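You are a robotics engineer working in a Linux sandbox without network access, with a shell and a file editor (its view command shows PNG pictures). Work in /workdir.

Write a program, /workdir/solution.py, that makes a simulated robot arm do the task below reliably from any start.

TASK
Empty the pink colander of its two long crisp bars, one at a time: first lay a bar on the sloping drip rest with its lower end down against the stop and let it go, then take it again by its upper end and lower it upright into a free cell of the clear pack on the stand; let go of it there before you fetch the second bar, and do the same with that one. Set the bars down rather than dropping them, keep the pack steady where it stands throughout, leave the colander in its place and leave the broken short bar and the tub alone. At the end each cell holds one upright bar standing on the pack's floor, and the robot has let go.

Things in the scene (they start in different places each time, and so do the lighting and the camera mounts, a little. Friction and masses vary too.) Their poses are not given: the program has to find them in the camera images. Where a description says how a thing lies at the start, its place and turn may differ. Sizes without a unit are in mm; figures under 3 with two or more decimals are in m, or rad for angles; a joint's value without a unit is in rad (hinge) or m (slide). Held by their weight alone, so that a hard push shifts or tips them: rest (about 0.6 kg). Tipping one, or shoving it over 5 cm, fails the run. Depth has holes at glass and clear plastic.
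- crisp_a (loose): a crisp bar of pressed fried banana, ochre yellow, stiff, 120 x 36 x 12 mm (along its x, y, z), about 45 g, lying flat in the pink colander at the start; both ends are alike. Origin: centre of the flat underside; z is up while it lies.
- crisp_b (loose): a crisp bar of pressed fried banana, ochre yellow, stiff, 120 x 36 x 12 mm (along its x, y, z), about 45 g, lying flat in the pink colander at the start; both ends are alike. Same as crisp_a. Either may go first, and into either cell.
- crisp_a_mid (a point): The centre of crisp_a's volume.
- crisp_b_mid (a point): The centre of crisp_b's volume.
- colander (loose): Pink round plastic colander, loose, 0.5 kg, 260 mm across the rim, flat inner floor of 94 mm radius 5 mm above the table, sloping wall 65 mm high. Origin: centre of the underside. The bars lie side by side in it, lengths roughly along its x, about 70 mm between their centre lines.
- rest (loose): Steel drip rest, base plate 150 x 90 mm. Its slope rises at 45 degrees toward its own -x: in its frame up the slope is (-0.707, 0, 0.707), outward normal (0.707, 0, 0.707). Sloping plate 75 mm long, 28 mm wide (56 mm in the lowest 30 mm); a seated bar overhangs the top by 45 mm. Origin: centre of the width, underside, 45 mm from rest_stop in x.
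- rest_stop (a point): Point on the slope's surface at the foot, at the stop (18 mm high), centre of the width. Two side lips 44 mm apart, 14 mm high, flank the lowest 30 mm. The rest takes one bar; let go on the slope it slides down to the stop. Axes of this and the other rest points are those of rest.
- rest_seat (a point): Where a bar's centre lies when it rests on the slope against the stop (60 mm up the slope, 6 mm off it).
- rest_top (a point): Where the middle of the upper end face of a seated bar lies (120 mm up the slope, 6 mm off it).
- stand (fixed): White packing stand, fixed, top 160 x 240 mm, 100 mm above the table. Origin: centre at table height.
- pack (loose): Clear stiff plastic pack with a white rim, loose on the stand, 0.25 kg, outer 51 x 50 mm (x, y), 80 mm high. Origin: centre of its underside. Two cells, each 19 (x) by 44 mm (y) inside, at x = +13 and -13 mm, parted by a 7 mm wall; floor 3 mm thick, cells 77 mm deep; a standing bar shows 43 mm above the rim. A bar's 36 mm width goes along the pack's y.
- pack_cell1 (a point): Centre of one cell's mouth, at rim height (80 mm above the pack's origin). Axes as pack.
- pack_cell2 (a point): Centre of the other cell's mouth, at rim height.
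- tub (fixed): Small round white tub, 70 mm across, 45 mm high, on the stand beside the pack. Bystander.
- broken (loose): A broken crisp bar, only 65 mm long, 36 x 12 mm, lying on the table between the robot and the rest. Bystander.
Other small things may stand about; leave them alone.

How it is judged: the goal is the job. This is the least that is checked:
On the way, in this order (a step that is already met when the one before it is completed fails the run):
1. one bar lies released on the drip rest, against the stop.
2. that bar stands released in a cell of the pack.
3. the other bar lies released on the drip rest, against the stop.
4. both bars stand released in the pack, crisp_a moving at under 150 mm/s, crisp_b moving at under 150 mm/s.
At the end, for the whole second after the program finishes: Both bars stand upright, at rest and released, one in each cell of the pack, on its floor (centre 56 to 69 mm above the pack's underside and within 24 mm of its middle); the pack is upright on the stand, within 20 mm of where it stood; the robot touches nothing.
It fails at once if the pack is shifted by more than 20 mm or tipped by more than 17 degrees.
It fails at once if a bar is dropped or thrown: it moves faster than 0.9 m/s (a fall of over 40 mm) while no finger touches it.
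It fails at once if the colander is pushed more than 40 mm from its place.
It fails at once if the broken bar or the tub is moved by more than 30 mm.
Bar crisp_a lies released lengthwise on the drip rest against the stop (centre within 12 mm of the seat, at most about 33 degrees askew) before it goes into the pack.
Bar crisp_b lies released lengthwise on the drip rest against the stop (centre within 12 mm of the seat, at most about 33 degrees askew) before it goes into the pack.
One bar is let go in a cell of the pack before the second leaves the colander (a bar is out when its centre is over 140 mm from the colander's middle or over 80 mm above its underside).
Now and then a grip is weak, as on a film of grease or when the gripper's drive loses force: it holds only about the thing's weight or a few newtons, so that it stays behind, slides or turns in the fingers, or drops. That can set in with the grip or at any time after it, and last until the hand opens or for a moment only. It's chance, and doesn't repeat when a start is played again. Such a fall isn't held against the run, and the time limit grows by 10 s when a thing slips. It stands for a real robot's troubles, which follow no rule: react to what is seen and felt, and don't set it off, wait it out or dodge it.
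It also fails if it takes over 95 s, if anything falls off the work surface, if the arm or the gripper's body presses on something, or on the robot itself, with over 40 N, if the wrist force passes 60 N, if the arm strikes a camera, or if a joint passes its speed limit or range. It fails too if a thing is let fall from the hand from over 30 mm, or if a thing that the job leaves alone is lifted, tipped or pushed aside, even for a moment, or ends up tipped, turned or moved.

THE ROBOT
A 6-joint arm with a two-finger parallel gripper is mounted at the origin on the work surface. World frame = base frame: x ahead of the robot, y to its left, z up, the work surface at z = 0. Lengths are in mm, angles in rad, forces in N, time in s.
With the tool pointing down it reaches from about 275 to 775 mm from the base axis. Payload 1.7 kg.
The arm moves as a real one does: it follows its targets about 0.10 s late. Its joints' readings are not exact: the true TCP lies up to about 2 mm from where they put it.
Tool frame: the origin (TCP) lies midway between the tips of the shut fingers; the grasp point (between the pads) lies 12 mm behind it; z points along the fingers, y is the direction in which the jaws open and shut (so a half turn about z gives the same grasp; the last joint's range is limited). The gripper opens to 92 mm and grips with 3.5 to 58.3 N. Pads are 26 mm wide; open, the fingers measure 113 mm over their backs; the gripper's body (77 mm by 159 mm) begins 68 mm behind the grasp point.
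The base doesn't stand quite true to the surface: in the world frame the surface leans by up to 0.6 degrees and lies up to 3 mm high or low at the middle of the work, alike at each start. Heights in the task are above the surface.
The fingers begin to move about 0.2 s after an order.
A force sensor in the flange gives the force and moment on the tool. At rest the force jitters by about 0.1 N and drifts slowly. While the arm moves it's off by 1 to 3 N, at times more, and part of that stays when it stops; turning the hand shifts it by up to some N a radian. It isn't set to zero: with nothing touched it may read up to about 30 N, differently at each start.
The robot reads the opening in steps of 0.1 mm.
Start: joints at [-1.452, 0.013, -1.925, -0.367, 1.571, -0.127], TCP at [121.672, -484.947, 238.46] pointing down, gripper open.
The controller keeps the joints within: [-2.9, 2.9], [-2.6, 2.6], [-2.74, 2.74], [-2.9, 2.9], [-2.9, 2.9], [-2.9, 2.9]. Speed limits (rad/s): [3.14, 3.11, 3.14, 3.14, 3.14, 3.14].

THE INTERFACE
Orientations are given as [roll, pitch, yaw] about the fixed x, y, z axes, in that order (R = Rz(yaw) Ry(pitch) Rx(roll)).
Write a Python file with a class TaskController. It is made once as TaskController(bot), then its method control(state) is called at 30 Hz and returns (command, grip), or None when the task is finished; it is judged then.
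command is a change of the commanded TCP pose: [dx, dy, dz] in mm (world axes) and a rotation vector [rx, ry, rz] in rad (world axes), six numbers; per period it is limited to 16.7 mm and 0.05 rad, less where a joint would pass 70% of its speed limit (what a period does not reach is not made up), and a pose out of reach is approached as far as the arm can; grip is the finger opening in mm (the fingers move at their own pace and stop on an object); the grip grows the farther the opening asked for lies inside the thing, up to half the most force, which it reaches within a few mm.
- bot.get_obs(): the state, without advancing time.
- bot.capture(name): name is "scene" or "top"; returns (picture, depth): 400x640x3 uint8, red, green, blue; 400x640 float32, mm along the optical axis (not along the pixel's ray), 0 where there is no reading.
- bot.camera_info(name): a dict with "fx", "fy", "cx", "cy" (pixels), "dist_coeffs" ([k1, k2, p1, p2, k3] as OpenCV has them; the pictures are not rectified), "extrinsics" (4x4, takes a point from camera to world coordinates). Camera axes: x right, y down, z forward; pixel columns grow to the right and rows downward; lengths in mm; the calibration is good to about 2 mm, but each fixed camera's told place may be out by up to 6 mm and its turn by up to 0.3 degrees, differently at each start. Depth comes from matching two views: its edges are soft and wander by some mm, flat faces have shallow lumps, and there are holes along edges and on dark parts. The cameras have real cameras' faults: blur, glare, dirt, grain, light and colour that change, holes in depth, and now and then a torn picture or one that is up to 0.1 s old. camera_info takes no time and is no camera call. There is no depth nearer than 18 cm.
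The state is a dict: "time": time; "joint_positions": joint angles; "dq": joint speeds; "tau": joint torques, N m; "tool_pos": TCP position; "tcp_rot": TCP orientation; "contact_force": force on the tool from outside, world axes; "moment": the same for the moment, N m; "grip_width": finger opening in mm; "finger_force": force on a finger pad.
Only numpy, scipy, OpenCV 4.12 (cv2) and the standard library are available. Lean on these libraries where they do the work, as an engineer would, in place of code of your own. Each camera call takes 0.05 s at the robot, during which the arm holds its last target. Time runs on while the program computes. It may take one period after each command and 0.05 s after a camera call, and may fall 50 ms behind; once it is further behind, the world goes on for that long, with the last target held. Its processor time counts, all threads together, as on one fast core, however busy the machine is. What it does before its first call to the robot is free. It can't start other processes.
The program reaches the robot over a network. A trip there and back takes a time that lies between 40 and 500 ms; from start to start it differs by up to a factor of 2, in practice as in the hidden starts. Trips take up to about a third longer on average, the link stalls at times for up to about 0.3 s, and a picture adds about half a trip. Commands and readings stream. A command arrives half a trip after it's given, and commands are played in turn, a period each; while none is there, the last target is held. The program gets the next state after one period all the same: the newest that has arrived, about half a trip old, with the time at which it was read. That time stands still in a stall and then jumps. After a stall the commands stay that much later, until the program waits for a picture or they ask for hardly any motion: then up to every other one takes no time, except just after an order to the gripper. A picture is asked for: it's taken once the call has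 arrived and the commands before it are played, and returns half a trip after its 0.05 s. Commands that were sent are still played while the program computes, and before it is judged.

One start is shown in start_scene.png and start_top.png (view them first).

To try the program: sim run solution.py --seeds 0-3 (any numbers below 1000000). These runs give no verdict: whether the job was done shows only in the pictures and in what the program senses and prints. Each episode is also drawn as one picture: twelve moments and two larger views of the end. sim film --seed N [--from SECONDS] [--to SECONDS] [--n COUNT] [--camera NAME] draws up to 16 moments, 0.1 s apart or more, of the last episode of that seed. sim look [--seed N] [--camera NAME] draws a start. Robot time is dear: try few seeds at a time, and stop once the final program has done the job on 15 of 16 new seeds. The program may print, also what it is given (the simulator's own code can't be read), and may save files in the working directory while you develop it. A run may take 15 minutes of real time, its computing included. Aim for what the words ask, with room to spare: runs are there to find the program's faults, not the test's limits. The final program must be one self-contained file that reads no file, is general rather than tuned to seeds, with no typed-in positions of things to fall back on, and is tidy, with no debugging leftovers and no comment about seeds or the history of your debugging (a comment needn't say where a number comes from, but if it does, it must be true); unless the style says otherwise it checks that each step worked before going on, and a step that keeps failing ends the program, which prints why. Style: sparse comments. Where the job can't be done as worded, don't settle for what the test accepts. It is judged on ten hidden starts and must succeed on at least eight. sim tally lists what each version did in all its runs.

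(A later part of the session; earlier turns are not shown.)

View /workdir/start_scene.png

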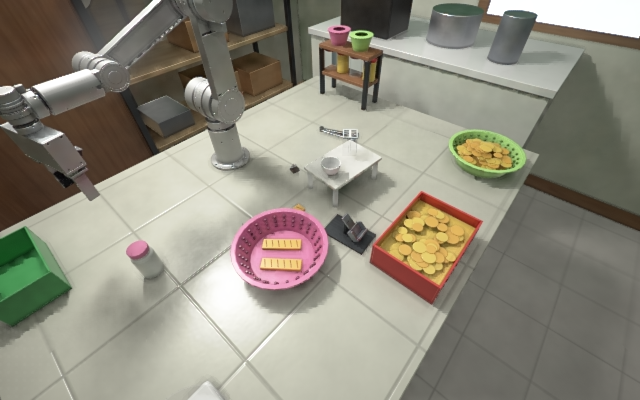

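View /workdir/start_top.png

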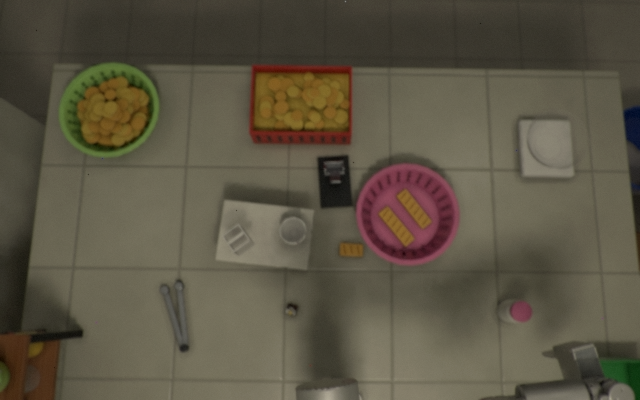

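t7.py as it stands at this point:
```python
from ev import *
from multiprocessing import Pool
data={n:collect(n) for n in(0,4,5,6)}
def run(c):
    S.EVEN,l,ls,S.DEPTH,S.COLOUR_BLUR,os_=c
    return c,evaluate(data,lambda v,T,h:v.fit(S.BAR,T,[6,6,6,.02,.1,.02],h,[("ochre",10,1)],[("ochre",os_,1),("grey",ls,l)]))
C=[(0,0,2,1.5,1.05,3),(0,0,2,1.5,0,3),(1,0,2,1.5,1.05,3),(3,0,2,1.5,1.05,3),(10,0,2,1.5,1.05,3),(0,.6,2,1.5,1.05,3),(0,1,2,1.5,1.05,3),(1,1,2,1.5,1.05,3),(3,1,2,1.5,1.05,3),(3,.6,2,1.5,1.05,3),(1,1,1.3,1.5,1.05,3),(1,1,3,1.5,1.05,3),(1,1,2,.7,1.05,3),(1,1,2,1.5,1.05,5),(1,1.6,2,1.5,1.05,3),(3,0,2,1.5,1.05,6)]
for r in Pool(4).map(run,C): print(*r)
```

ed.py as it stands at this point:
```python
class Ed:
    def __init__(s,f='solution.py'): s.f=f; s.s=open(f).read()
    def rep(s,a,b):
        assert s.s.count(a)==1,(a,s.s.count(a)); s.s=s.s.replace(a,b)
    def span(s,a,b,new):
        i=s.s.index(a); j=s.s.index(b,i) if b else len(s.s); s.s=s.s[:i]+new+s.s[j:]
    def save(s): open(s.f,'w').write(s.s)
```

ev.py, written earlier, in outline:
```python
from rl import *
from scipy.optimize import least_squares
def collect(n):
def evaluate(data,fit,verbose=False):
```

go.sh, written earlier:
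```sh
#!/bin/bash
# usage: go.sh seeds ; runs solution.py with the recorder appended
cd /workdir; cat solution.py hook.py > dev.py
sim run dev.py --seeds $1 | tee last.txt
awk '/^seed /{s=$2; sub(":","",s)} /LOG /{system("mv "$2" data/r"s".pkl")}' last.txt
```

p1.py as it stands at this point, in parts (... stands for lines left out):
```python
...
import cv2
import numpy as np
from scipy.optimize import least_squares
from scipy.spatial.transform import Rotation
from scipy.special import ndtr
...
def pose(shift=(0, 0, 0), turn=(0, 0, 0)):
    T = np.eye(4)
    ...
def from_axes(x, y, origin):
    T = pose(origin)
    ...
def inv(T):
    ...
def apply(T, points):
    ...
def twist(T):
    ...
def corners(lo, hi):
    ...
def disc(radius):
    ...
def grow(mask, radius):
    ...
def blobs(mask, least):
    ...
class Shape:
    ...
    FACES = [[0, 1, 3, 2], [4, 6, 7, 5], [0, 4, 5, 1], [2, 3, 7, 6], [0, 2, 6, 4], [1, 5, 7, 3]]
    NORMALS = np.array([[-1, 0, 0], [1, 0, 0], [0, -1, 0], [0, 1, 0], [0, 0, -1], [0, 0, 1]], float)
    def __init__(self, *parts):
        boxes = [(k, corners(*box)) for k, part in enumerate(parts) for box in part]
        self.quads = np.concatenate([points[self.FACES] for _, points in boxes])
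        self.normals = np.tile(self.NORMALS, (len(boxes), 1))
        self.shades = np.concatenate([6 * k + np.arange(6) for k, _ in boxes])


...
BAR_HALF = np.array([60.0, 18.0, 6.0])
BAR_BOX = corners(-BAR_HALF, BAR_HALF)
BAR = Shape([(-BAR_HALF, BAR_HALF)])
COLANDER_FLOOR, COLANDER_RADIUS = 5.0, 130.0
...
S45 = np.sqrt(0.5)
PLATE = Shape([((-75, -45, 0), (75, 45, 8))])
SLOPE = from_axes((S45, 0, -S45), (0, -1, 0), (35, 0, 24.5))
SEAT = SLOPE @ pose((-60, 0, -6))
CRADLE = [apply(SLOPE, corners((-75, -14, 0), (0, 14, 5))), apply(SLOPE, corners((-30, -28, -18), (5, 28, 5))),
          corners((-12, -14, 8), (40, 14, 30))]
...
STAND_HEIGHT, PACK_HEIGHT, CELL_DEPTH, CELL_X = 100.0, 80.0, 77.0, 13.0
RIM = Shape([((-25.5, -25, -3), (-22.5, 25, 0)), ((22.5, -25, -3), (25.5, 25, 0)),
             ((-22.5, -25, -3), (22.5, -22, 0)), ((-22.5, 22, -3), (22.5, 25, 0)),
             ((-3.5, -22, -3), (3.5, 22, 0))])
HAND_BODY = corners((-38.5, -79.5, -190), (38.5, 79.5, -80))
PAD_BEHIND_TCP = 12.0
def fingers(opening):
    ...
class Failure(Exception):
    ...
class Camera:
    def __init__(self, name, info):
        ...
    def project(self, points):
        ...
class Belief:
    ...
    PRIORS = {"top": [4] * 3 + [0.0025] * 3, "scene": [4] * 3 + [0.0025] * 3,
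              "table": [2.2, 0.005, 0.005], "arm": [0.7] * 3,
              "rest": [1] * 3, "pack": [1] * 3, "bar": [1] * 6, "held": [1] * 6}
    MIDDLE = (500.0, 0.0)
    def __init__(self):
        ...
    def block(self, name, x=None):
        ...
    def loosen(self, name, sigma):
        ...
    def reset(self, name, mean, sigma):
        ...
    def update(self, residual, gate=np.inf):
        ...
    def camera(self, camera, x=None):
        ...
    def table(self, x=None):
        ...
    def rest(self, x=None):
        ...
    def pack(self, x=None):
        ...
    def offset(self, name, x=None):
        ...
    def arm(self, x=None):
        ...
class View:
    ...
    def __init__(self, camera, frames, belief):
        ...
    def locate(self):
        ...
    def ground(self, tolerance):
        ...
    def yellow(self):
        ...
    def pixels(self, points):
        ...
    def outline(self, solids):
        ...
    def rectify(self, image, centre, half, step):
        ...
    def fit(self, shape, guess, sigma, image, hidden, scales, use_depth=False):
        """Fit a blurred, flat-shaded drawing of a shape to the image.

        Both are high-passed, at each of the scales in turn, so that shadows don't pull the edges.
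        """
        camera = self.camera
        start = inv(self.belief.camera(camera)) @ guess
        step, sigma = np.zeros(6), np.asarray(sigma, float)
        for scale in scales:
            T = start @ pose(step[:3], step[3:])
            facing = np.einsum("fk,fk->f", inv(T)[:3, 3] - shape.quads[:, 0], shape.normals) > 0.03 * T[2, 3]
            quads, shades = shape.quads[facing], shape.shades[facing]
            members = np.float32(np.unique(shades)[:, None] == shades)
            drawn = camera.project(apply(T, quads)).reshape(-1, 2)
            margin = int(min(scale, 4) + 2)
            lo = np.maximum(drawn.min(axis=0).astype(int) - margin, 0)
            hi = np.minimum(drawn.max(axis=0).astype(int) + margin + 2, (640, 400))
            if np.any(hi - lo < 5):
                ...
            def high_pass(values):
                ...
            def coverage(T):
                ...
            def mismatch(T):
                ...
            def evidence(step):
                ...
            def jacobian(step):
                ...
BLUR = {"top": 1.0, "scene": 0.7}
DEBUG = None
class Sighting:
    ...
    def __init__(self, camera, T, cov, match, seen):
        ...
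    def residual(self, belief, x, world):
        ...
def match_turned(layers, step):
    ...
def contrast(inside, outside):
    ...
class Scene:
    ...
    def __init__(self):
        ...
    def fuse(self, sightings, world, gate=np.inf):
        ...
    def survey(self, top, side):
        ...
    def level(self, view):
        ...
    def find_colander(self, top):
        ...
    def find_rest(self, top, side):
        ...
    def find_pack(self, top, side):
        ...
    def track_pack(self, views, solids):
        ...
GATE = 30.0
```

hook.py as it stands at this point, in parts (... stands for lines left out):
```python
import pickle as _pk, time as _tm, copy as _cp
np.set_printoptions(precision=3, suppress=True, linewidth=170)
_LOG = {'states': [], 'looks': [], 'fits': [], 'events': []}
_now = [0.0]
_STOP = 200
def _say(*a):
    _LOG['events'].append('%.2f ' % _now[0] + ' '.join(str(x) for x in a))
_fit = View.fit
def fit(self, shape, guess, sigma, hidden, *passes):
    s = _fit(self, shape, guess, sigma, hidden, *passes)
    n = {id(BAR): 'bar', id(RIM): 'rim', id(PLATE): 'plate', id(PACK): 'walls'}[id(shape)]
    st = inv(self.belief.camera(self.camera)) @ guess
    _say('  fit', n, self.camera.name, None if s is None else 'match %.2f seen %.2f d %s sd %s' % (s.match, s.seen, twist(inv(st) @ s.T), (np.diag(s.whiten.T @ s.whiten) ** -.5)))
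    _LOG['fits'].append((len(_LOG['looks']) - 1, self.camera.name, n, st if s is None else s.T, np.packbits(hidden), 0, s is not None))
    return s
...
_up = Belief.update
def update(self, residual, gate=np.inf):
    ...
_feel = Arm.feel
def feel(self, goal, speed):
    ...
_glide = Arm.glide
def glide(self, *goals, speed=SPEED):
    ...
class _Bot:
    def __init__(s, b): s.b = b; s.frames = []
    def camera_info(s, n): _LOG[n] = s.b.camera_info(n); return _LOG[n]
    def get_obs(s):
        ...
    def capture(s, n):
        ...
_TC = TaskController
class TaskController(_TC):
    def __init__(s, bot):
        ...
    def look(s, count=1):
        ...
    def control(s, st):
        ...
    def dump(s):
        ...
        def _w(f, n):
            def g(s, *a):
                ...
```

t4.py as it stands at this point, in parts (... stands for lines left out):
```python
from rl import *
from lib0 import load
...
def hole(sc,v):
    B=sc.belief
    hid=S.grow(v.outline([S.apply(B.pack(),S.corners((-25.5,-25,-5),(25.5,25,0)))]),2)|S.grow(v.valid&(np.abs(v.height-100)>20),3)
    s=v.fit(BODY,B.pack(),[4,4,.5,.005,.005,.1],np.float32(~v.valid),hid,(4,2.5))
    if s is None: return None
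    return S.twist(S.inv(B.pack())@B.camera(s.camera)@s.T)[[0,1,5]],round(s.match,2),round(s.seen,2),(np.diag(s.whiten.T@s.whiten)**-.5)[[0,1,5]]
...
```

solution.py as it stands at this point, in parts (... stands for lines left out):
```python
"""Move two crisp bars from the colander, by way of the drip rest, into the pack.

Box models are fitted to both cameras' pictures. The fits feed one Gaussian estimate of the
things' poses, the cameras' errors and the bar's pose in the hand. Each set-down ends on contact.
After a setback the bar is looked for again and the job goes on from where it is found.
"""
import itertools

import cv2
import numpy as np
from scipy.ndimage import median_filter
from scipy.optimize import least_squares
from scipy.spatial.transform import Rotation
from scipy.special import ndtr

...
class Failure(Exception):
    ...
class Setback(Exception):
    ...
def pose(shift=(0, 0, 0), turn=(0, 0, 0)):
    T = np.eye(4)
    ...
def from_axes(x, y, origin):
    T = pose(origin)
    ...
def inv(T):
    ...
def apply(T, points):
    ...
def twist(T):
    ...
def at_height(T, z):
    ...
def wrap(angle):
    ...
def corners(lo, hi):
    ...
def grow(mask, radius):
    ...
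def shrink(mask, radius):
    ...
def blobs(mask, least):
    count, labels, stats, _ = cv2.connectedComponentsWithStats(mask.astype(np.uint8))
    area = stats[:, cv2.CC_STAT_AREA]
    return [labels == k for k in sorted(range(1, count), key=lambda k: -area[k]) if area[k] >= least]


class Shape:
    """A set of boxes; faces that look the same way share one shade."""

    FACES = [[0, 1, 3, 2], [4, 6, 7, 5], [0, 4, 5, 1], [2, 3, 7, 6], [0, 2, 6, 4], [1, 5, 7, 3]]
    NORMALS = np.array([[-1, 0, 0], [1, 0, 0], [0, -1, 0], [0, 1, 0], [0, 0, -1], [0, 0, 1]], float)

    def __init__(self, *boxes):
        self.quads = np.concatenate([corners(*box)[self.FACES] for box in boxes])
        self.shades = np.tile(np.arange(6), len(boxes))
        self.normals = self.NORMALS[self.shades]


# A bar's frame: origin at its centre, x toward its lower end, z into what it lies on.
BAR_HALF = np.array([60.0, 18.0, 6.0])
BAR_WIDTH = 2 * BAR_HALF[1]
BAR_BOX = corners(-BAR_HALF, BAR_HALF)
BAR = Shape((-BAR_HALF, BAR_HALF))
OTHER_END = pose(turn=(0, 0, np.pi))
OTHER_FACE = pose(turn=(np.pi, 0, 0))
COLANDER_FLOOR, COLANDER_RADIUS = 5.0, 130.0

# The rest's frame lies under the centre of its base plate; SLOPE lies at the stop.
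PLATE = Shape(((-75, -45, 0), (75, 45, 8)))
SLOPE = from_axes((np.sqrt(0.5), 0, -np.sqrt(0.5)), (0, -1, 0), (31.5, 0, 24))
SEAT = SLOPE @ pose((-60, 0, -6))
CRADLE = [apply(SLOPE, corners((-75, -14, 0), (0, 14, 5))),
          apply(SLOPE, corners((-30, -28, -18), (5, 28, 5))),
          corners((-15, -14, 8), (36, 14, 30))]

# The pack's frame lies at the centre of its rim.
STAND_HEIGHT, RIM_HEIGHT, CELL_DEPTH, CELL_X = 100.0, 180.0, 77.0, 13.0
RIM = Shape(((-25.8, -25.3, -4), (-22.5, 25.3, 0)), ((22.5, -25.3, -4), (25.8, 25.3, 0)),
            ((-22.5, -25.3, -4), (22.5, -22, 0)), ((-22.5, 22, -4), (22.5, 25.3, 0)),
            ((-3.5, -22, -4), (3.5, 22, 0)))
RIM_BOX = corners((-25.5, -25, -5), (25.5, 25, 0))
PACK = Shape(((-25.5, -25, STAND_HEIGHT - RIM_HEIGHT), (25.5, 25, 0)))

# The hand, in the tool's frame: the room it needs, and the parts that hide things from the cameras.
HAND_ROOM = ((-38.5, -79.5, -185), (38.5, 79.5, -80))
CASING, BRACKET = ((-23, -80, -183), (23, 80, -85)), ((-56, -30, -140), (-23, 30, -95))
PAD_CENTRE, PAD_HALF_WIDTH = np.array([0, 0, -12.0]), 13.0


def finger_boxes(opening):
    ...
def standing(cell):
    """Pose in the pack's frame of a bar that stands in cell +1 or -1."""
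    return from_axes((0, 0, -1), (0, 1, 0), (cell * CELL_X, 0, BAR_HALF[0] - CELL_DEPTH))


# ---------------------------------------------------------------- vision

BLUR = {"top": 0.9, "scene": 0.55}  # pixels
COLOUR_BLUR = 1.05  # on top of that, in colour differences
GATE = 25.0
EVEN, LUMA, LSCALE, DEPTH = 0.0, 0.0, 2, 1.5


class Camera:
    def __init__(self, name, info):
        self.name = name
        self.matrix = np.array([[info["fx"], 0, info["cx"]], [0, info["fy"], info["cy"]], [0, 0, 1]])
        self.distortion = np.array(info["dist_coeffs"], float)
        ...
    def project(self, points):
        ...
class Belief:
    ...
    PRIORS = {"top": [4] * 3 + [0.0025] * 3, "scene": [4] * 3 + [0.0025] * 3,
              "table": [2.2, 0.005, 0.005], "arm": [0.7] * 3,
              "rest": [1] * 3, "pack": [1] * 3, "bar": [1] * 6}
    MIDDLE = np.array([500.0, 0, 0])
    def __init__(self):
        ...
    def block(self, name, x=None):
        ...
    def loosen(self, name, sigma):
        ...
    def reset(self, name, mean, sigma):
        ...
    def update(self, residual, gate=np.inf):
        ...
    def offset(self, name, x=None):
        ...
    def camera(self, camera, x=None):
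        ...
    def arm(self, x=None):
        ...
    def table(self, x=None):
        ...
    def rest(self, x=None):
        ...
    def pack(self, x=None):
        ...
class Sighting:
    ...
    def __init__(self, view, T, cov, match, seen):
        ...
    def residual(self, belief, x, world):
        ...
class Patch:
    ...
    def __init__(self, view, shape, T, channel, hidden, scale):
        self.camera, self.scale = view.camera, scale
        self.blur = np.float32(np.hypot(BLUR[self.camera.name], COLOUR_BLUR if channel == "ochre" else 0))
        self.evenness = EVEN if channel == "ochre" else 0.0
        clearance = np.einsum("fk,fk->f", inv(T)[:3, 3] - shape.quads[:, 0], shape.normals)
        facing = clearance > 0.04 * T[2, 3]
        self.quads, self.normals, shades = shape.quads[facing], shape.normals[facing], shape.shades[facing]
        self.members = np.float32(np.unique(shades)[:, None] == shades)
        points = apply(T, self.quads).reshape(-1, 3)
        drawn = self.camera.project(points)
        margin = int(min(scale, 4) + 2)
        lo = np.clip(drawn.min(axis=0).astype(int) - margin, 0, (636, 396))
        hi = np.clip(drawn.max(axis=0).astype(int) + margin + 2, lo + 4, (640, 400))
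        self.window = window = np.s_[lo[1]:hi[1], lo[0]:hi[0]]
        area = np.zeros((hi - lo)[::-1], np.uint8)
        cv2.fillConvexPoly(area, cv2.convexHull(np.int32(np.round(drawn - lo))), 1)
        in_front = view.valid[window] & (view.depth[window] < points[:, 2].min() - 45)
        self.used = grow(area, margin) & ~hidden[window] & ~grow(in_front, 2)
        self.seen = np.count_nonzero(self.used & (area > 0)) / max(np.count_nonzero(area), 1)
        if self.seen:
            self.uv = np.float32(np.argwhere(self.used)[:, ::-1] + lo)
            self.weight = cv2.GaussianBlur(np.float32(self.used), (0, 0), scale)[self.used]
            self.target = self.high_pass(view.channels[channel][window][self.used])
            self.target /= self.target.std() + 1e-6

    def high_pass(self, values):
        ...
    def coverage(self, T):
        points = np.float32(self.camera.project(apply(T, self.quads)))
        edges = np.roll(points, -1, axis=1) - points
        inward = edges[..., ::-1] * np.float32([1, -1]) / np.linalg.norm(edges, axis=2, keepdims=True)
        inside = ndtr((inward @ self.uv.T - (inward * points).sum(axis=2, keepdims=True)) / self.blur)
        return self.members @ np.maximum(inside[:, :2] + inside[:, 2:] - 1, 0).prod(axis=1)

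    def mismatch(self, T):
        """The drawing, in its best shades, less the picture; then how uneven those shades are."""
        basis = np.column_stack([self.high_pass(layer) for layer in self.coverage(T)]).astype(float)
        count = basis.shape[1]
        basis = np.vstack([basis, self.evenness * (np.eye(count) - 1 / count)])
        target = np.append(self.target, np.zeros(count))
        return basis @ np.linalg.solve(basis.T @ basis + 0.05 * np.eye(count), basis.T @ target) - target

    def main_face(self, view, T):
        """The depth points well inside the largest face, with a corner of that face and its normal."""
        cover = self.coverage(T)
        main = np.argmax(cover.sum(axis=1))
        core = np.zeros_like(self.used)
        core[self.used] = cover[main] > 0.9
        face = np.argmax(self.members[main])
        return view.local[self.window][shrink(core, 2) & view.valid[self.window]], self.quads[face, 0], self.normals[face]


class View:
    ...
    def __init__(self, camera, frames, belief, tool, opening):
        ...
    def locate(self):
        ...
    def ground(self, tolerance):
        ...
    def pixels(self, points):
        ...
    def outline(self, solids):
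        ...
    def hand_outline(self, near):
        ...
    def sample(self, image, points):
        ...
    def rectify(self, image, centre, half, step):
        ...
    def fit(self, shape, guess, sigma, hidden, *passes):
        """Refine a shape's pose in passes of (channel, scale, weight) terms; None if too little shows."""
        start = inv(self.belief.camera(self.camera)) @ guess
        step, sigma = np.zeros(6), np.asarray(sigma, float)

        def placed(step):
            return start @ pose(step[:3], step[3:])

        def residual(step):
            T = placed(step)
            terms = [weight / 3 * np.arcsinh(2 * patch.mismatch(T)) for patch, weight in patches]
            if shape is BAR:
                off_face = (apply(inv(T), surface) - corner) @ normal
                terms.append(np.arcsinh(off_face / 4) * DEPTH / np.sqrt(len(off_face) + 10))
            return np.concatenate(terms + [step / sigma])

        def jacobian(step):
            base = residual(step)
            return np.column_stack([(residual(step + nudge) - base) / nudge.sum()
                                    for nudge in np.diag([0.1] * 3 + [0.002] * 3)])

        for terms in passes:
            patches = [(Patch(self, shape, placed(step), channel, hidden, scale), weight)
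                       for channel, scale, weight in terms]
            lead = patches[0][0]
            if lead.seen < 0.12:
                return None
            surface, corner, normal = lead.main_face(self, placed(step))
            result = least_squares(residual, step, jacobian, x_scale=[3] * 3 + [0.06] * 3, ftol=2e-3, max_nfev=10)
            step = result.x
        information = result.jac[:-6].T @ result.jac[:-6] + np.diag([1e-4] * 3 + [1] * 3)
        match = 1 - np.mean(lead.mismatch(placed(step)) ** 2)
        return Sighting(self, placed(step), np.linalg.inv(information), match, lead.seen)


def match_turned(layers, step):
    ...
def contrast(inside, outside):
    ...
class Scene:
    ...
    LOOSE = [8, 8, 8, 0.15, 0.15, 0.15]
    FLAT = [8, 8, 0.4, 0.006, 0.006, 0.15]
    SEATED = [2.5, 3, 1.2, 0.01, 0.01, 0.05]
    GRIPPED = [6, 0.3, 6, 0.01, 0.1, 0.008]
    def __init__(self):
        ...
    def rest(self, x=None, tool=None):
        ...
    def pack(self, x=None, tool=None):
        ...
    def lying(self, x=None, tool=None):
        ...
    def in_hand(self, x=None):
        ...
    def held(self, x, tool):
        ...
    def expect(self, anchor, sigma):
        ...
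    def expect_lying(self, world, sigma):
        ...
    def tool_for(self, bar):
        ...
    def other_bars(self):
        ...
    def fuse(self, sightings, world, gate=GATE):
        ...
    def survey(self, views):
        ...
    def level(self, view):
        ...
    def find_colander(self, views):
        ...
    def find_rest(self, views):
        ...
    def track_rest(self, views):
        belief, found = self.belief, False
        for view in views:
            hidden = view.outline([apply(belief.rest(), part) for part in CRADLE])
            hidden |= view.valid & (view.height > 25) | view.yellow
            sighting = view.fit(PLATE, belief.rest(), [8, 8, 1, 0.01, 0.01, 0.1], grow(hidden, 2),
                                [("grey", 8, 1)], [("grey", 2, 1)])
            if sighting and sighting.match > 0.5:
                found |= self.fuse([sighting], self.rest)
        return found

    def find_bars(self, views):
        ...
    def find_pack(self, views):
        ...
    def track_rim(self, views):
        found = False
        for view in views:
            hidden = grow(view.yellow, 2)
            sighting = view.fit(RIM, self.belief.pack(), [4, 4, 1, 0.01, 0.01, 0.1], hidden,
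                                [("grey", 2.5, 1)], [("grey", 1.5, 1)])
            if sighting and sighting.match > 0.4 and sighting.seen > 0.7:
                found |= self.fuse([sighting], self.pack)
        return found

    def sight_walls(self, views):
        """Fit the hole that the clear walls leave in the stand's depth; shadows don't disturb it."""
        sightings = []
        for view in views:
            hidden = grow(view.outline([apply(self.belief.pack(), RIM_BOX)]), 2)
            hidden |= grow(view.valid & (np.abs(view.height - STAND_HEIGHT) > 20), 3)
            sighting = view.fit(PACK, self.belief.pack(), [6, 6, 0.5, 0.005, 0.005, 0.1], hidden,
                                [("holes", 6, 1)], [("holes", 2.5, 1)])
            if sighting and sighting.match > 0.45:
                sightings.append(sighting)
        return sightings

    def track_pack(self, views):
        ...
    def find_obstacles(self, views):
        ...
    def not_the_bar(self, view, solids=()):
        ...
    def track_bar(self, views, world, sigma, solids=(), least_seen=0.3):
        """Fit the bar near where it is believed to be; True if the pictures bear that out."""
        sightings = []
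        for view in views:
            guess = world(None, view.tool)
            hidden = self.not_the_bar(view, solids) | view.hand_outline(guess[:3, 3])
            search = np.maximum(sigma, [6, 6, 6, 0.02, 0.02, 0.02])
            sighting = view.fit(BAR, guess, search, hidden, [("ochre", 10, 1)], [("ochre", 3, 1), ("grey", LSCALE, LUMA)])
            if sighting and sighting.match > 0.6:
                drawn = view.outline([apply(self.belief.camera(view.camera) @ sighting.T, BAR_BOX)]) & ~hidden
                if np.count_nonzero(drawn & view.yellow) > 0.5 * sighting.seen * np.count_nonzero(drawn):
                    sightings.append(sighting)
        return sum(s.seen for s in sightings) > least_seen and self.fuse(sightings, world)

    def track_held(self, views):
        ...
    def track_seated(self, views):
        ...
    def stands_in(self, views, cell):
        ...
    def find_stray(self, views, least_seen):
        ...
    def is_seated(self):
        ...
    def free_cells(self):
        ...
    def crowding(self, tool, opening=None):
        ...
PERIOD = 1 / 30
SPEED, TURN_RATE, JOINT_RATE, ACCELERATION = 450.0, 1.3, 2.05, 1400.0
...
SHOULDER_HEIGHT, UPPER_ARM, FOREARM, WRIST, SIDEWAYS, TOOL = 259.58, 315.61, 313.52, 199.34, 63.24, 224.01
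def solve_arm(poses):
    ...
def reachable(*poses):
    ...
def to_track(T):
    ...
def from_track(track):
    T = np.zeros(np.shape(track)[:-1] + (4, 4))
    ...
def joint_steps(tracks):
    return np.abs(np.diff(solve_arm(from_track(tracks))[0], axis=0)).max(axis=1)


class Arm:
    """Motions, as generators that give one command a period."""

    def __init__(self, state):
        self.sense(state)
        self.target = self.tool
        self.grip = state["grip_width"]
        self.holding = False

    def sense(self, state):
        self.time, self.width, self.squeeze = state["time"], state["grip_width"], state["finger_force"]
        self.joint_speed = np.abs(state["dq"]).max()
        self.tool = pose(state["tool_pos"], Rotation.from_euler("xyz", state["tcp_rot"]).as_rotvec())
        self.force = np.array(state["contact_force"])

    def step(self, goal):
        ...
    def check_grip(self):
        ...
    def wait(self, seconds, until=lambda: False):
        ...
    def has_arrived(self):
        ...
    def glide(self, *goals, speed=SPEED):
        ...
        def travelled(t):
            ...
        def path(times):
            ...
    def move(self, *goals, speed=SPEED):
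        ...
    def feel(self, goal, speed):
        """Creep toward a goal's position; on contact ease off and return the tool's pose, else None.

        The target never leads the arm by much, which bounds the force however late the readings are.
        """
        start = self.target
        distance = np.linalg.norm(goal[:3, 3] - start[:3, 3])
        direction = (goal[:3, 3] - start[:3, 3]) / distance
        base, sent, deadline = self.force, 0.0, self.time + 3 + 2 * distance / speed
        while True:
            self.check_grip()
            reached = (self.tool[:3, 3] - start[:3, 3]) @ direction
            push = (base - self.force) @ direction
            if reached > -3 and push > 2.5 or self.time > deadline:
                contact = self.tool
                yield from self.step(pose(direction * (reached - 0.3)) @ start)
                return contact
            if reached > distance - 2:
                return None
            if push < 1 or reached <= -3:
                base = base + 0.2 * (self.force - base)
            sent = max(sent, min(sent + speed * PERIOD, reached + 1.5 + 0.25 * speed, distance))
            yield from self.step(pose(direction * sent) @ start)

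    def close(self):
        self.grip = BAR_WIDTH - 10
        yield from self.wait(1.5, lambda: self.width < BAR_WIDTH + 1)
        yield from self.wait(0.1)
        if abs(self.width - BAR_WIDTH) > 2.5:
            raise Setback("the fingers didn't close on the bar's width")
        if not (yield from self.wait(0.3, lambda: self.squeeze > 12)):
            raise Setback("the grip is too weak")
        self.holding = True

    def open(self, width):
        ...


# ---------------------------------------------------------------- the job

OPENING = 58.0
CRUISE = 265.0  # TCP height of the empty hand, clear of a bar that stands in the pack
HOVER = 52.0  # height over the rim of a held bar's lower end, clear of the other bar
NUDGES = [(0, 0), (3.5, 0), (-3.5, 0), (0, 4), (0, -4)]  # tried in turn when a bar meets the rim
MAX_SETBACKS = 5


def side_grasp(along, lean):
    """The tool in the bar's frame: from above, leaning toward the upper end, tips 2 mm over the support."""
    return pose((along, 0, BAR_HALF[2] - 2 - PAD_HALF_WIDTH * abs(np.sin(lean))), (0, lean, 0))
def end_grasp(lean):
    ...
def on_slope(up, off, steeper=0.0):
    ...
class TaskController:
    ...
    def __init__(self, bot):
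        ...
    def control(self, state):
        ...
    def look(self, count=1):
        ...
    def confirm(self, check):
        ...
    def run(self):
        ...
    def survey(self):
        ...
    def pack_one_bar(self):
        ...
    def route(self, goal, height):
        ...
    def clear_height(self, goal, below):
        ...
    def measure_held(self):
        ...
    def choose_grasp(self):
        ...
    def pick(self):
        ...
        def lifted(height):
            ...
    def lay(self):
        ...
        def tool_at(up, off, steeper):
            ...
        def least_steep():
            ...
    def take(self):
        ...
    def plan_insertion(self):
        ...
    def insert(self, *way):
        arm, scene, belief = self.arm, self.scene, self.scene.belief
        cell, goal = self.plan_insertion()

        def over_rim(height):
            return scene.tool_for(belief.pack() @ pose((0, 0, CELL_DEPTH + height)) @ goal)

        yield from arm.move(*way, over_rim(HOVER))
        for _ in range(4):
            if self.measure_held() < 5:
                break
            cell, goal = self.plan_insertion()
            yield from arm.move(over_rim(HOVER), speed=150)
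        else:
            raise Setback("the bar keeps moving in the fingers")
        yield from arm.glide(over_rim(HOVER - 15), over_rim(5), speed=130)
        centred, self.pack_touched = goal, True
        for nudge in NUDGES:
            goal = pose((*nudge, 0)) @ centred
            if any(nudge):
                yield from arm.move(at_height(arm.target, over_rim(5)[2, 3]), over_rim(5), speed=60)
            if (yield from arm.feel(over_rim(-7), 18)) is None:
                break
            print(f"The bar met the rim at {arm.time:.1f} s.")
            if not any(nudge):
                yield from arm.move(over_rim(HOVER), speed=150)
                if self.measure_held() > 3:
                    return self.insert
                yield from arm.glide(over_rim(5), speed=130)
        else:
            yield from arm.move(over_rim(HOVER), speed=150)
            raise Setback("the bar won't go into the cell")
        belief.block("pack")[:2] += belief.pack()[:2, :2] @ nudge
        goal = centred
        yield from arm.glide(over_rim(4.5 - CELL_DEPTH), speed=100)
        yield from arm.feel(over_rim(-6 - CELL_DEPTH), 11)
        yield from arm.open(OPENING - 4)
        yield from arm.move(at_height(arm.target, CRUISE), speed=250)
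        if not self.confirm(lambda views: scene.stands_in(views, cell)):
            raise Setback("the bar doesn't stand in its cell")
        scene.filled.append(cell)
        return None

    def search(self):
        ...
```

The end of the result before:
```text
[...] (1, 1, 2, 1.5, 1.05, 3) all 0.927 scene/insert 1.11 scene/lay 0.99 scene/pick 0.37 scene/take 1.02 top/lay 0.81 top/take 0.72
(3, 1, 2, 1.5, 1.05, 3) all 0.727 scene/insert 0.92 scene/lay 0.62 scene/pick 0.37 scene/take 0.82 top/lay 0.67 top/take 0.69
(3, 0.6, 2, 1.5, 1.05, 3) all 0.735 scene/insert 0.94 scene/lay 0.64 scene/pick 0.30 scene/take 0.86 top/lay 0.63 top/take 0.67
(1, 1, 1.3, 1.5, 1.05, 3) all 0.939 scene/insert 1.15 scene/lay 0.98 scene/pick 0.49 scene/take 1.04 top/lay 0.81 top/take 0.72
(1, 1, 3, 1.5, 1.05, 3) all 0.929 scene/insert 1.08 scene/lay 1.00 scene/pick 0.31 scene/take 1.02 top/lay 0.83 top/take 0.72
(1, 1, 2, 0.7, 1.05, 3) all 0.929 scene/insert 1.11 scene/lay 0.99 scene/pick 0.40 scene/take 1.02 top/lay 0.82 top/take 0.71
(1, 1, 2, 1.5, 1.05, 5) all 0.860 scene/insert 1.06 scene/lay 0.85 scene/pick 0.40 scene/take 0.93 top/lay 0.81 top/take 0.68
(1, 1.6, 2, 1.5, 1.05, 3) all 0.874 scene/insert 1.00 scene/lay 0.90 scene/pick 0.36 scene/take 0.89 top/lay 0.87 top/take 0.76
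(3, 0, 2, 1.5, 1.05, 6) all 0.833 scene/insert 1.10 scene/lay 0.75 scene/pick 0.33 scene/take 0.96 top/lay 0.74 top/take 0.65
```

```bash
cd /workdir; sed -i 's/^C=.*/C=[(20,0,2,1.5,1.05,3),(100,0,2,1.5,1.05,3),(10,.6,2,1.5,1.05,3),(10,1,2,1.5,1.05,3),(100,.6,2,1.5,1.05,3),(100,1,2,1.5,1.05,3),(100,1.6,2,1.5,1.05,3),(100,1,1.3,1.5,1.05,3),(100,1,3,1.5,1.05,3),(100,1,2,1.5,1.05,5),(100,1,2,1.5,.7,3),(100,1,2,.5,1.05,3),(100,1,2,3,1.05,3),(100,1,2,1.5,1.05,2),(100,0,2,1.5,1.05,5),(100,0,2,1.5,.7,3)]/' t7.py; OMP_NUM_THREADS=1 python3 t7.py
```

```text
(20, 0, 2, 1.5, 1.05, 3) all 0.588 scene/insert 0.61 scene/lay 0.61 scene/pick 0.51 scene/take 0.42 top/lay 0.61 top/take 0.67
(100, 0, 2, 1.5, 1.05, 3) all 0.585 scene/insert 0.61 scene/lay 0.60 scene/pick 0.51 scene/take 0.40 top/lay 0.61 top/take 0.67
(10, 0.6, 2, 1.5, 1.05, 3) all 0.584 scene/insert 0.61 scene/lay 0.52 scene/pick 0.48 scene/take 0.50 top/lay 0.63 top/take 0.69
(10, 1, 2, 1.5, 1.05, 3) all 0.582 scene/insert 0.61 scene/lay 0.47 scene/pick 0.41 scene/take 0.51 top/lay 0.65 top/take 0.72
(100, 0.6, 2, 1.5, 1.05, 3) all 0.577 scene/insert 0.60 scene/lay 0.54 scene/pick 0.48 scene/take 0.43 top/lay 0.63 top/take 0.70
(100, 1, 2, 1.5, 1.05, 3) all 0.576 scene/insert 0.59 scene/lay 0.46 scene/pick 0.43 scene/take 0.48 top/lay 0.65 top/take 0.73
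(100, 1.6, 2, 1.5, 1.05, 3) all 0.619 scene/insert 0.57 scene/lay 0.49 scene/pick 0.37 scene/take 0.53 top/lay 0.73 top/take 0.81
(100, 1, 1.3, 1.5, 1.05, 3) all 0.584 scene/insert 0.61 scene/lay 0.48 scene/pick 0.49 scene/take 0.49 top/lay 0.64 top/take 0.72
(100, 1, 3, 1.5, 1.05, 3) all 0.579 scene/insert 0.59 scene/lay 0.48 scene/pick 0.43 scene/take 0.47 top/lay 0.66 top/take 0.73
(100, 1, 2, 1.5, 1.05, 5) all 0.587 scene/insert 0.58 scene/lay 0.46 scene/pick 0.43 scene/take 0.48 top/lay 0.71 top/take 0.74
(100, 1, 2, 1.5, 0.7, 3) all 0.576 scene/insert 0.59 scene/lay 0.47 scene/pick 0.39 scene/take 0.48 top/lay 0.64 top/take 0.73
(100, 1, 2, 0.5, 1.05, 3) all 0.574 scene/insert 0.58 scene/lay 0.47 scene/pick 0.44 scene/take 0.49 top/lay 0.66 top/take 0.72
(100, 1, 2, 3, 1.05, 3) all 0.587 scene/insert 0.61 scene/lay 0.47 scene/pick 0.45 scene/take 0.45 top/lay 0.68 top/take 0.75
(100, 1, 2, 1.5, 1.05, 2) all 0.565 scene/insert 0.60 scene/lay 0.45 scene/pick 0.43 scene/take 0.48 top/lay 0.60 top/take 0.73
(100, 0, 2, 1.5, 1.05, 5) all 0.583 scene/insert 0.57 scene/lay 0.61 scene/pick 0.50 scene/take 0.38 top/lay 0.66 top/take 0.65
(100, 0, 2, 1.5, 0.7, 3) all 0.572 scene/insert 0.59 scene/lay 0.59 scene/pick 0.48 scene/take 0.41 top/lay 0.58 top/take 0.68
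```

```bash
cd /workdir; python3 - <<'E'
from ed import Ed
e=Ed()
e.rep("EVEN, LUMA, LSCALE, DEPTH = 0.0, 0.0, 2, 1.5\n","")
e.rep("""        self.evenness = EVEN if channel == "ochre" else 0.0
""","")
e.rep('"""A set of boxes; faces that look the same way share one shade."""','"""A set of boxes, all of one shade or with a shade for each way that a face can look."""')
e.rep("def __init__(self, *boxes):","def __init__(self, *boxes, one_shade=False):")
e.rep("""        self.shades = np.tile(np.arange(6), len(boxes))
        self.normals = self.NORMALS[self.shades]
""","""        self.normals = np.tile(self.NORMALS, (len(boxes), 1))
        self.shades = np.tile([0] * 6 if one_shade else range(6), len(boxes))
""")
e.rep("Shape((-BAR_HALF, BAR_HALF))","Shape((-BAR_HALF, BAR_HALF), one_shade=True)")
e.rep("(25.5, 25, 0)))\n\n# The hand","(25.5, 25, 0)), one_shade=True)\n\n# The hand")
e.rep("return self.members @ np.maximum(inside","return np.maximum(inside")
e.span('        """The drawing, in its best','    def main_face','''        basis = np.column_stack([self.high_pass(layer) for layer in self.members @ self.coverage(T)]).astype(float)
        shades = np.linalg.solve(basis.T @ basis + 0.05 * np.eye(basis.shape[1]), basis.T @ self.target)
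        return basis @ shades - self.target

''')
e.rep("""        main = np.argmax(cover.sum(axis=1))
        core = np.zeros_like(self.used)
        core[self.used] = cover[main] > 0.9
        face = np.argmax(self.members[main])
""","""        face = np.argmax(cover.sum(axis=1))
        core = np.zeros_like(self.used)
        core[self.used] = cover[face] > 0.8
""")
e.rep("def fit(self, shape, guess, sigma, hidden, *passes):","def fit(self, shape, guess, sigma, channel, hidden, scales):")
e.rep('''pose in passes of (channel, scale, weight) terms; None if too little shows.''','''pose from coarse scale to fine; None if too little of it shows.''')
e.rep("[weight / 3 * np.arcsinh(2 * patch.mismatch(T)) for patch, weight in patches]","[np.arcsinh(2 * patch.mismatch(T)) / 3]")
e.rep("* DEPTH /","* 1.5 /")
e.span("        for terms in passes:","                return None","""        for scale in scales:
            patch = Patch(self, shape, placed(step), channel, hidden, scale)
            if patch.seen < 0.12:
""")
e.s=e.s.replace("lead.main_face","patch.main_face").replace("lead.mismatch","patch.mismatch").replace("lead.seen","patch.seen")
e.rep('grow(hidden, 2),\n                                [("grey", 8, 1)], [("grey", 2, 1)])','"grey", grow(hidden, 2), (8, 2))')
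e.rep('hidden,\n                                [("grey", 2.5, 1)], [("grey", 1.5, 1)])','"grey", hidden, (2.5, 1.5))')
e.rep('hidden,\n                                [("holes", 6, 1)], [("holes", 2.5, 1)])','"holes", hidden, (6, 2.5))')
e.rep('hidden, [("ochre", 10, 1)], [("ochre", 3, 1), ("grey", LSCALE, LUMA)])','"ochre", hidden, (10, 3))')
e.rep("COLOUR_BLUR = 1.05","COLOUR_BLUR = 0.9")
e.save()
h=Ed('hook.py'); h.rep("sigma, hidden, *passes):","sigma, channel, hidden, scales):"); h.rep("sigma, hidden, *passes)\n","sigma, channel, hidden, scales)\n"); h.save()
E
python3 - <<'E'
from ev import *
data={n:collect(n) for n in(0,4,5,6)}
print(evaluate(data,lambda v,T,h:v.fit(S.BAR,T,[6,6,6,.02,.1,.02],"ochre",h,(10,3)),True))
E
python3 show.py 0 s 54.7 56.1 | cut -c1-150; sed -i 's/np.float32(~v.valid),hid/"holes",hid/; s/BODY=.*/BODY=S.PACK/; /^L=log/,$d' t4.py; python3 t4.py
```

```text
0 1 lay top [0.6 0.5 0.3 0.7] 0.94
0 1 lay scene [ 1.1 -0.2  0.3  0.1] 0.68
0 4 take top [ 0.1 -0.7  0.1  0.6] 0.96
0 4 take scene [-0.4  0.   0.2 -0.3] 0.72
0 5 insert scene [ 0.8 -0.1 -0.1  0.6] 0.69
0 7 lay top [-0.1  0.7 -0.1  0.8] 0.96
0 7 lay scene [ 1.3 -0.4  0.5  0.2] 0.68
0 10 take top [ 0.1 -1.1 -0.   1. ] 0.95
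0 10 take scene [-1.   0.7  0.5  0. ] 0.76
0 11 insert scene [-0.  -0.4 -0.5 -0.4] 0.67
0 12 insert scene [ 0.1  0.2 -0.3  0.4] 0.68
4 1 lay top [-0.2  0.5  0.1  0.6] 0.92
4 1 lay scene [ 1.1 -0.2  0.6  0.6] 0.79
4 2 lay scene [ 0.6 -0.7 -0.1 -0.5] 0.81
4 4 take top [-0.7 -0.7  0.1  0.7] 0.94
4 4 take scene [ 0.3 -0.4  0.5 -0.8] 0.85
4 5 insert scene [-0.8  0.6 -0.   0.1] 0.92
4 7 lay top [1.  0.3 0.7 0.6] 0.92
4 7 lay scene [ 0.3  0.2 -0.3  0.5] 0.8
4 8 lay scene [0.6 0.3 0.  0.3] 0.79
4 10 take top [-0.  -0.3  0.5  0.4] 0.94
4 10 take scene [ 0.1 -0.5  0.1 -0.8] 0.85
4 11 insert scene [-0.1  0.9  0.   0.6] 0.95
5 1 lay top [0.4 0.1 0.5 0.2] 0.95
5 1 lay scene [-0.   0.9 -1.   0.5] 0.64
5 2 lay scene [1.1 0.3 0.1 0.1] 0.77
5 6 take top [-0.3 -0.6  0.   0.6] 0.97
5 6 take scene [-0.1  0.1  0.3 -0.3] 0.71
5 7 insert scene [-0.4 -0.1 -0.2 -0.1] 0.83
5 9 lay top [-0.7  0.4 -0.3  0.5] 0.96
5 9 lay scene [ 0.5  0.3 -0.6  0.1] 0.66
5 10 lay scene [ 1.1  0.5 -0.6  0.3] 0.75
5 12 take top [-0.7 -0.2 -0.3  0.7] 0.98
5 12 take scene [ 0.1  0.2  0.3 -0. ] 0.71
5 13 insert scene [-0.1  0.   0.  -0.1] 0.78
6 1 pick scene [ 0.2  0.5 -0.   0.8] 0.85
6 2 lay top [-0.2 -1.1 -0.6 -1.1] 0.85
6 2 lay scene [-0.9 -0.4 -0.1 -0.6] 0.88
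6 4 take top [1.1 0.5 1.  0.6] 0.89
6 4 take scene [-0.2 -0.1 -0.3 -0.2] 0.89
6 7 pick scene [ 0.4 -0.2  0.1  0.9] 0.86
6 8 lay top [-0.9 -0.2 -0.9 -0.5] 0.86
6 8 lay scene [ 0.6 -0.3  1.1 -0.3] 0.88
6 10 take top [-0.4  1.3 -0.6  1.6] 0.88
6 10 take scene [ 0.2 -0.4 -0.3 -0.4] 0.92
6 11 insert scene [-0.   1.7 -0.6  1.9] 0.8
all 0.576 scene/insert 0.59 scene/lay 0.58 scene/pick 0.50 scene/take 0.40 top/lay 0.60 top/take 0.68
54.81 [ 521.44  -209.874  318.152] [ 0.031  0.095 -0.534] [0. 0. 0.] w 35.9 g 26 ff 29.0 dq 0.002
54.84 [ 521.452 -209.903  318.181] [-0.017  0.083 -1.057] [ 0.17  -0.042 -0.353] w 35.9 g 26 ff 29.0 dq 0.003
54.86 [ 521.454 -209.917  318.195] [-0.084  0.023 -1.925] [ 0.018  0.259 -0.288] w 35.9 g 26 ff 29.0 dq 0.002
54.89 [ 521.464 -209.937  318.219] [-0.185 -0.062 -3.177] [-0.105  0.239 -0.191] w 35.9 g 26 ff 29.0 dq 0.001
54.93 [ 521.473 -209.959  318.239] [-0.311 -0.174 -4.76 ] [-0.116  0.36  -0.375] w 35.9 g 26 ff 29.0 dq 0.003
54.96 [ 521.497 -209.986  318.267] [-0.47  -0.301 -6.594] [-0.456  0.41  -0.212] w 35.9 g 26 ff 29.0 dq 0.007
55.00 [ 521.639 -210.081  318.415] [-0.754 -0.369 -8.652] [-0.605  0.168 -0.728] w 35.9 g 26 ff 29.0 dq 0.031
55.04 [ 521.998 -210.354  318.799] [ -1.249  -0.251 -11.058] [-0.251 -0.012 -0.589] w 35.9 g 26 ff 29.0 dq 0.069
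55.06 [ 522.177 -210.508  318.929] [ -1.545  -0.231 -13.497] [-0.44   0.029 -0.454] w 35.9 g 26 ff 29.0 dq 0.093
55.10 [ 522.522 -210.859  318.666] [ -1.98    0.018 -15.945] [-0.149 -0.551 -0.071] w 35.9 g 26 ff 29.0 dq 0.133
55.13 [ 522.538 -211.041  317.569] [ -2.057   0.132 -18.018] [ 0.383 -1.355  0.103] w 35.9 g 26 ff 29.0 dq 0.141
55.17 [ 522.252 -211.067  315.771] [ -1.803   0.123 -19.833] [ 0.335 -0.711 -0.249] w 35.9 g 26 ff 29.0 dq 0.157
55.19 [ 521.947 -211.036  314.156] [ -1.507   0.085 -22.196] [ 0.337 -0.08   0.682] w 35.9 g 26 ff 29.0 dq 0.170
55.23 [ 521.567 -211.038  311.834] [ -1.121   0.097 -24.073] [ 0.267 -0.575  0.137] w 35.9 g 26 ff 29.0 dq 0.189
55.27 [ 521.233 -211.112  308.786] [ -0.778   0.185 -25.215] [ 0.092 -0.368  0.479] w 35.9 g 26 ff 29.0 dq 0.222
55.30 [ 521.063 -211.205  306.18 ] [ -0.601   0.291 -26.445] [ 0.892 -1.156  0.428] w 35.9 g 26 ff 29.0 dq 0.257
55.33 [ 520.968 -211.3    303.337] [ -0.499   0.395 -26.802] [ 0.203 -1.233  1.716] w 35.9 g 26 ff 29.0 dq 0.295
55.36 [ 520.925 -211.359  300.982] [ -0.451   0.463 -26.854] [ 0.294 -1.173  1.007] w 35.9 g 26 ff 29.0 dq 0.322
55.40 [ 520.876 -211.408  296.566] [ -0.398   0.517 -24.012] [ 0.4   -0.766  1.005] w 35.9 g 26 ff 29.0 dq 0.359
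55.42 [ 520.859 -211.407  294.642] [ -0.38    0.518 -22.907] [ 0.347 -0.711  0.82 ] w 35.9 g 26 ff 29.0 dq 0.370
55.45 [ 520.791 -211.381  290.54 ] [ -0.311   0.493 -19.065] [ 0.113 -0.731  1.579] w 35.9 g 26 ff 29.0 dq 0.382
55.50 [ 520.57  -211.277  284.085] [ -0.09    0.388 -12.627] [ 0.409 -0.912  1.252] w 35.9 g 26 ff 29.0 dq 0.353
55.52 [ 520.398 -211.186  280.934] [ 0.082  0.298 -9.475] [ 0.318 -1.094  0.484] w 35.9 g 26 ff 29.0 dq 0.319
55.56 [ 520.125 -211.037  277.091] [ 0.356  0.15  -5.999] [-0.168 -0.975 -1.792] w 35.9 g 26 ff 29.0 dq 0.257
55.60 [ 519.808 -210.864  273.297] [ 0.674 -0.021 -2.805] [ 0.62  -1.404 -0.264] w 35.9 g 26 ff 29.0 dq 0.170
55.63 [ 519.658 -210.786  271.331] [ 0.825 -0.097 -1.439] [-0.04  -1.351 -0.402] w 35.9 g 26 ff 29.0 dq 0.103
55.67 [ 519.672 -210.794  270.393] [ 0.812 -0.087 -1.101] [ 0.125 -1.204  0.203] w 35.9 g 26 ff 29.0 dq 0.059
55.70 [ 519.857 -210.893  270.351] [ 0.629  0.014 -1.658] [-0.074 -1.408  0.005] w 35.9 g 26 ff 29.0 dq 0.034
55.73 [ 520.024 -210.975  270.547] [0.457 0.089 0.301] [ 0.323 -1.471  0.975] w 35.9 g 26 ff 29.0 dq 0.031
55.77 [ 520.264 -211.117  270.79 ] [0.217 0.231 0.122] [-0.186 -0.877  0.134] w 35.9 g 26 ff 29.0 dq 0.033
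55.80 [ 520.518 -211.247  271.039] [-0.038  0.359  0.294] [-0.476 -0.907 -0.489] w 35.9 g 26 ff 29.0 dq 0.044
55.84 [ 520.878 -211.438  271.348] [-0.401  0.547  1.028] [ 0.042 -0.325  0.222] w 35.9 g 26 ff 29.0 dq 0.058
55.87 [ 521.031 -211.523  271.391] [-0.556  0.626  2.822] [-0.105  0.057  0.229] w 35.9 g 26 ff 29.0 dq 0.057
55.90 [ 521.022 -211.518  271.174] [-0.553  0.612  5.744] [ 0.02  -0.062 -0.245] w 35.9 g 26 ff 29.0 dq 0.016
55.93 [ 520.993 -211.509  271.127] [-0.532  0.592  9.34 ] [-0.363 -0.611 -0.346] w 35.9 g 26 ff 29.0 dq 0.003
55.97 [ 520.979 -211.501  271.095] [-0.527  0.571 13.647] [-0.541 -0.779 -0.687] w 35.9 g 26 ff 29.0 dq 0.008
56.00 [ 520.8   -211.399  270.941] [-0.358  0.453 18.586] [ 0.289 -0.691  0.362] w 35.9 g 26 ff 29.0 dq 0.056
56.02 [ 520.5   -211.241  270.712] [-0.069  0.279 23.805] [ 0.76  -0.971 -0.192] w 35.9 g 26 ff 29.0 dq 0.105
56.06 [ 520.038 -210.995  270.636] [ 0.383  0.016 28.873] [-0.075 -0.489 -0.17 ] w 35.9 g 26 ff 29.0 dq 0.171
56.10 [ 519.61  -210.762  271.404] [ 0.801 -0.231 32.91 ] [ 0.093 -1.282 -1.677] w 35.9 g 26 ff 29.0 dq 0.253
0 top (array([ 0.604,  0.139, -0.006]), np.float64(0.61), np.float64(0.17), array([1.728, 1.733, 0.045]))
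0 scene (array([-0.47 , -0.526,  0.01 ]), np.float64(0.77), np.float64(0.4), array([1.345, 1.27 , 0.033]))
1 top (array([-0.459, -0.808,  0.016]), np.float64(0.54), np.float64(0.25), array([1.653, 1.627, 0.047]))
1 scene (array([ 0.118, -0.366, -0.009]), np.float64(0.83), np.float64(0.26), array([5.273, 1.375, 0.074]))
2 top (array([-1.196,  0.273,  0.002]), np.float64(0.63), np.float64(0.18), array([1.673, 1.693, 0.042]))
2 scene (array([0.375, 1.207, 0.   ]), np.float64(0.78), np.float64(0.45), array([0.789, 1.502, 0.022]))
3 top (array([-0.67 ,  0.134,  0.048]), np.float64(0.63), np.float64(0.22), array([1.479, 1.707, 0.045]))
3 scene (array([2.152, 0.423, 0.025]), np.float64(0.75), np.float64(0.47), array([1.85 , 0.849, 0.033]))
4 top (array([ 0.139,  0.049, -0.   ]), np.float64(0.61), np.float64(0.14), array([1.79 , 1.722, 0.051]))
4 scene (array([-0.112,  0.608,  0.009]), np.float64(0.8), np.float64(0.43), array([0.668, 1.524, 0.025]))
5 top (array([ 0.359,  0.52 , -0.007]), np.float64(0.54), np.float64(0.22), array([1.702, 1.5  , 0.048]))
5 scene (array([-0.553, -0.965,  0.01 ]), np.float64(0.82), np.float64(0.48), array([1.295, 1.455, 0.065]))
6 top (array([ 1.235,  0.548, -0.014]), np.float64(0.67), np.float64(0.13), array([1.81 , 1.704, 0.051]))
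6 scene (array([-0.427, -0.755,  0.005]), np.float64(0.82), np.float64(0.45), array([1.212, 1.211, 0.034]))
7 top (array([-0.24 ,  0.489,  0.031]), np.float64(0.58), np.float64(0.24), array([1.656, 1.504, 0.04 ]))
7 scene (array([ 1.046, -0.743, -0.005]), np.float64(0.8), np.float64(0.39), array([2.806, 1.506, 0.097]))
```

```bash
cd /workdir; python3 - <<'E'
from ed import Ed
e=Ed()
e.rep("import itertools\n","import itertools\nfrom collections import deque\n")
e.rep("sighting and sighting.match > 0.6:","sighting and sighting.match > 0.42:")
e.rep("""    def __init__(self, state):
        self.sense(state)
""","""    def __init__(self, state):
        self.forces = deque(maxlen=18)
        self.sense(state)
""")
e.rep("""        self.force = np.array(state["contact_force"])
""","""        self.forces.append(np.array(state["contact_force"]))
""")
e.span("        base, sent, deadline =","    def close(",'''        sent, deadline, base = 0.0, self.time + 3 + 2 * distance / speed, None
        while True:
            self.check_grip()
            reached = (self.tool[:3, 3] - start[:3, 3]) @ direction
            pushes = -np.array(self.forces) @ direction
            if base is None or pushes[-1] < base + 1.2 or reached < -4:
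                base = np.median(pushes)
            if pushes[-2:].mean() > base + 2.5 or self.time > deadline:
                contact = self.tool
                yield from self.step(pose(direction * (reached - 0.4)) @ start)
                return contact
            if reached > distance - 2:
                return None
            sent = max(sent, min(sent + speed * PERIOD, reached + 1.5 + 0.25 * speed, distance))
            yield from self.step(pose(direction * sent) @ start)

''')
e.rep("if pushes[-2:].mean() > base + 2.5 or","if reached > -4 and pushes[-2:].mean() > base + 2.5 or")
e.span("        centred, self.pack_touched = goal, True","        yield from arm.glide(over_rim(4.5",'''        centred, self.pack_touched = goal, True
        for attempt, nudge in enumerate(NUDGES):
            goal = pose((*nudge, 0)) @ centred
            if any(nudge):
                yield from arm.move(at_height(arm.target, over_rim(5)[2, 3]), over_rim(5), speed=60)
            else:
                yield from arm.glide(over_rim(HOVER - 15), over_rim(5), speed=130)
            if (yield from arm.feel(over_rim(-7), 18)) is None:
                break
            print(f"The bar met the rim at {arm.time:.1f} s.")
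            if attempt == 0:
                yield from arm.move(over_rim(HOVER), speed=150)
                if self.measure_held() > 5:
                    return self.insert
        else:
            yield from arm.move(over_rim(HOVER), speed=150)
            raise Setback("the bar won't go into the cell")
        belief.block("pack")[:2] += belief.pack()[:2, :2] @ nudge
        goal = centred
''')
e.rep("""            raise Setback("the bar keeps moving in the fingers")
        yield from arm.glide(over_rim(HOVER - 15), over_rim(5), speed=130)
""","""            raise Setback("the bar keeps moving in the fingers")
""")
e.rep("NUDGES = [(0, 0), (3.5","NUDGES = [(0, 0), (0, 0), (3.5")
e.save()
E
cat > drop.py <<'E'
import random as _r
_TD = TaskController
class TaskController(_TD):
    plan = None; n = 0; until = -1
    def lay(s):
        if s.n % 2 == 0 and s.plan is None: s.plan = _now[0] + _r.uniform(-0.2, 2.8)
        return (yield from _TD.lay(s))
    def insert(s, *a):
        if s.n % 2 == 1 and s.plan is None: s.plan = _now[0] + _r.uniform(0.2, 3.0)
        return (yield from _TD.insert(s, *a))
    def control(s, st):
        r = _TD.control(s, st)
        if s.plan and st['time'] > s.plan:
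            s.plan = None; s.n += 1; s.until = st['time'] + 0.3; print('DROP at %.1f' % st['time'], st['tool_pos'])
        if r is not None and st['time'] < s.until: r = (r[0], 44.0)
        return r
MAX_SETBACKS = 12
E
./go.sh 10-13 88 drop.py
```

```text
seed 10: ran (67.94 s, 2.73 s of it while the program computed)
  peaks (forces smoothed over 0.04 s; joint_speed as a share of its limit): {'wrist_N': 17.27, 'joint_speed': 0.65}
  printed:
    DROP at 8.7 [471.918 280.174 109.343]
    Setback at 10.8 s: the bar is gone from the fingers
    Setback at 16.4 s: the fingers didn't close on the bar's width
    DROP at 35.8 [ 547.916 -273.779  315.985]
    Setback at 37.1 s: the bar can't be made out in the hand
    DROP at 37.7 [ 547.141 -271.627  317.238]
    Setback at 39.4 s: the bar is gone from the fingers
    DROP at 59.9 [ 519.059 -121.62   317.992]
    Setback at 60.8 s: the bar is gone from the fingers
    Setback at 65.1 s: the fingers met something above the bar
    Stopped at 66.0 s: there is no room for the hand around the bar
    LOG data/run_215306_278868
seed 11: ran (84.13 s, 11.08 s of it while the program computed)
  peaks (forces smoothed over 0.04 s; joint_speed as a share of its limit): {'wrist_N': 12.54, 'joint_speed': 0.46}
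  printed:
    DROP at 10.6 [ 550.012 -108.551  175.988]
    Setback at 12.1 s: the bar is gone from the fingers
    Setback at 24.3 s: the fingers met something above the bar
    Setback at 32.3 s: the fingers met something above the bar
    Setback at 47.7 s: the fingers met something above the bar
    Setback at 55.6 s: the fingers met something above the bar
    Setback at 70.7 s: the fingers met something above the bar
    Stopped at 81.4 s: the bar can't be found
    LOG data/run_215322_249022
seed 12: ran (21.52 s, 2.01 s of it while the program computed)
  peaks (forces smoothed over 0.04 s; joint_speed as a share of its limit): {'wrist_N': 15.79, 'joint_speed': 0.64}
  printed:
    DROP at 8.9 [ 417.452 -361.302  147.176]
    Setback at 10.8 s: the bar is gone from the fingers
    Setback at 15.5 s: the fingers met something above the bar
    Setback at 18.8 s: the fingers met something above the bar
    Stopped at 19.5 s: there is no room for the hand around the bar
    LOG data/run_215268_261693
seed 13: ran (23.75 s, 2.33 s of it while the program computed)
  peaks (forces smoothed over 0.04 s; joint_speed as a share of its limit): {'wrist_N': 13.76, 'joint_speed': 0.53}
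  printed:
    DROP at 8.8 [ 514.606 -191.671  181.046]
    Setback at 10.2 s: the bar is gone from the fingers
    Stopped at 20.9 s: the bar can't be found
    LOG data/run_215274_276357
seed 10 drawn, picture: /workdir/pics/film_28_10.png
seed 11 drawn, picture: /workdir/pics/film_28_11.png
seed 12 drawn, picture: /workdir/pics/film_28_12.png
seed 13 drawn, picture: /workdir/pics/film_28_13.png
4 run
```

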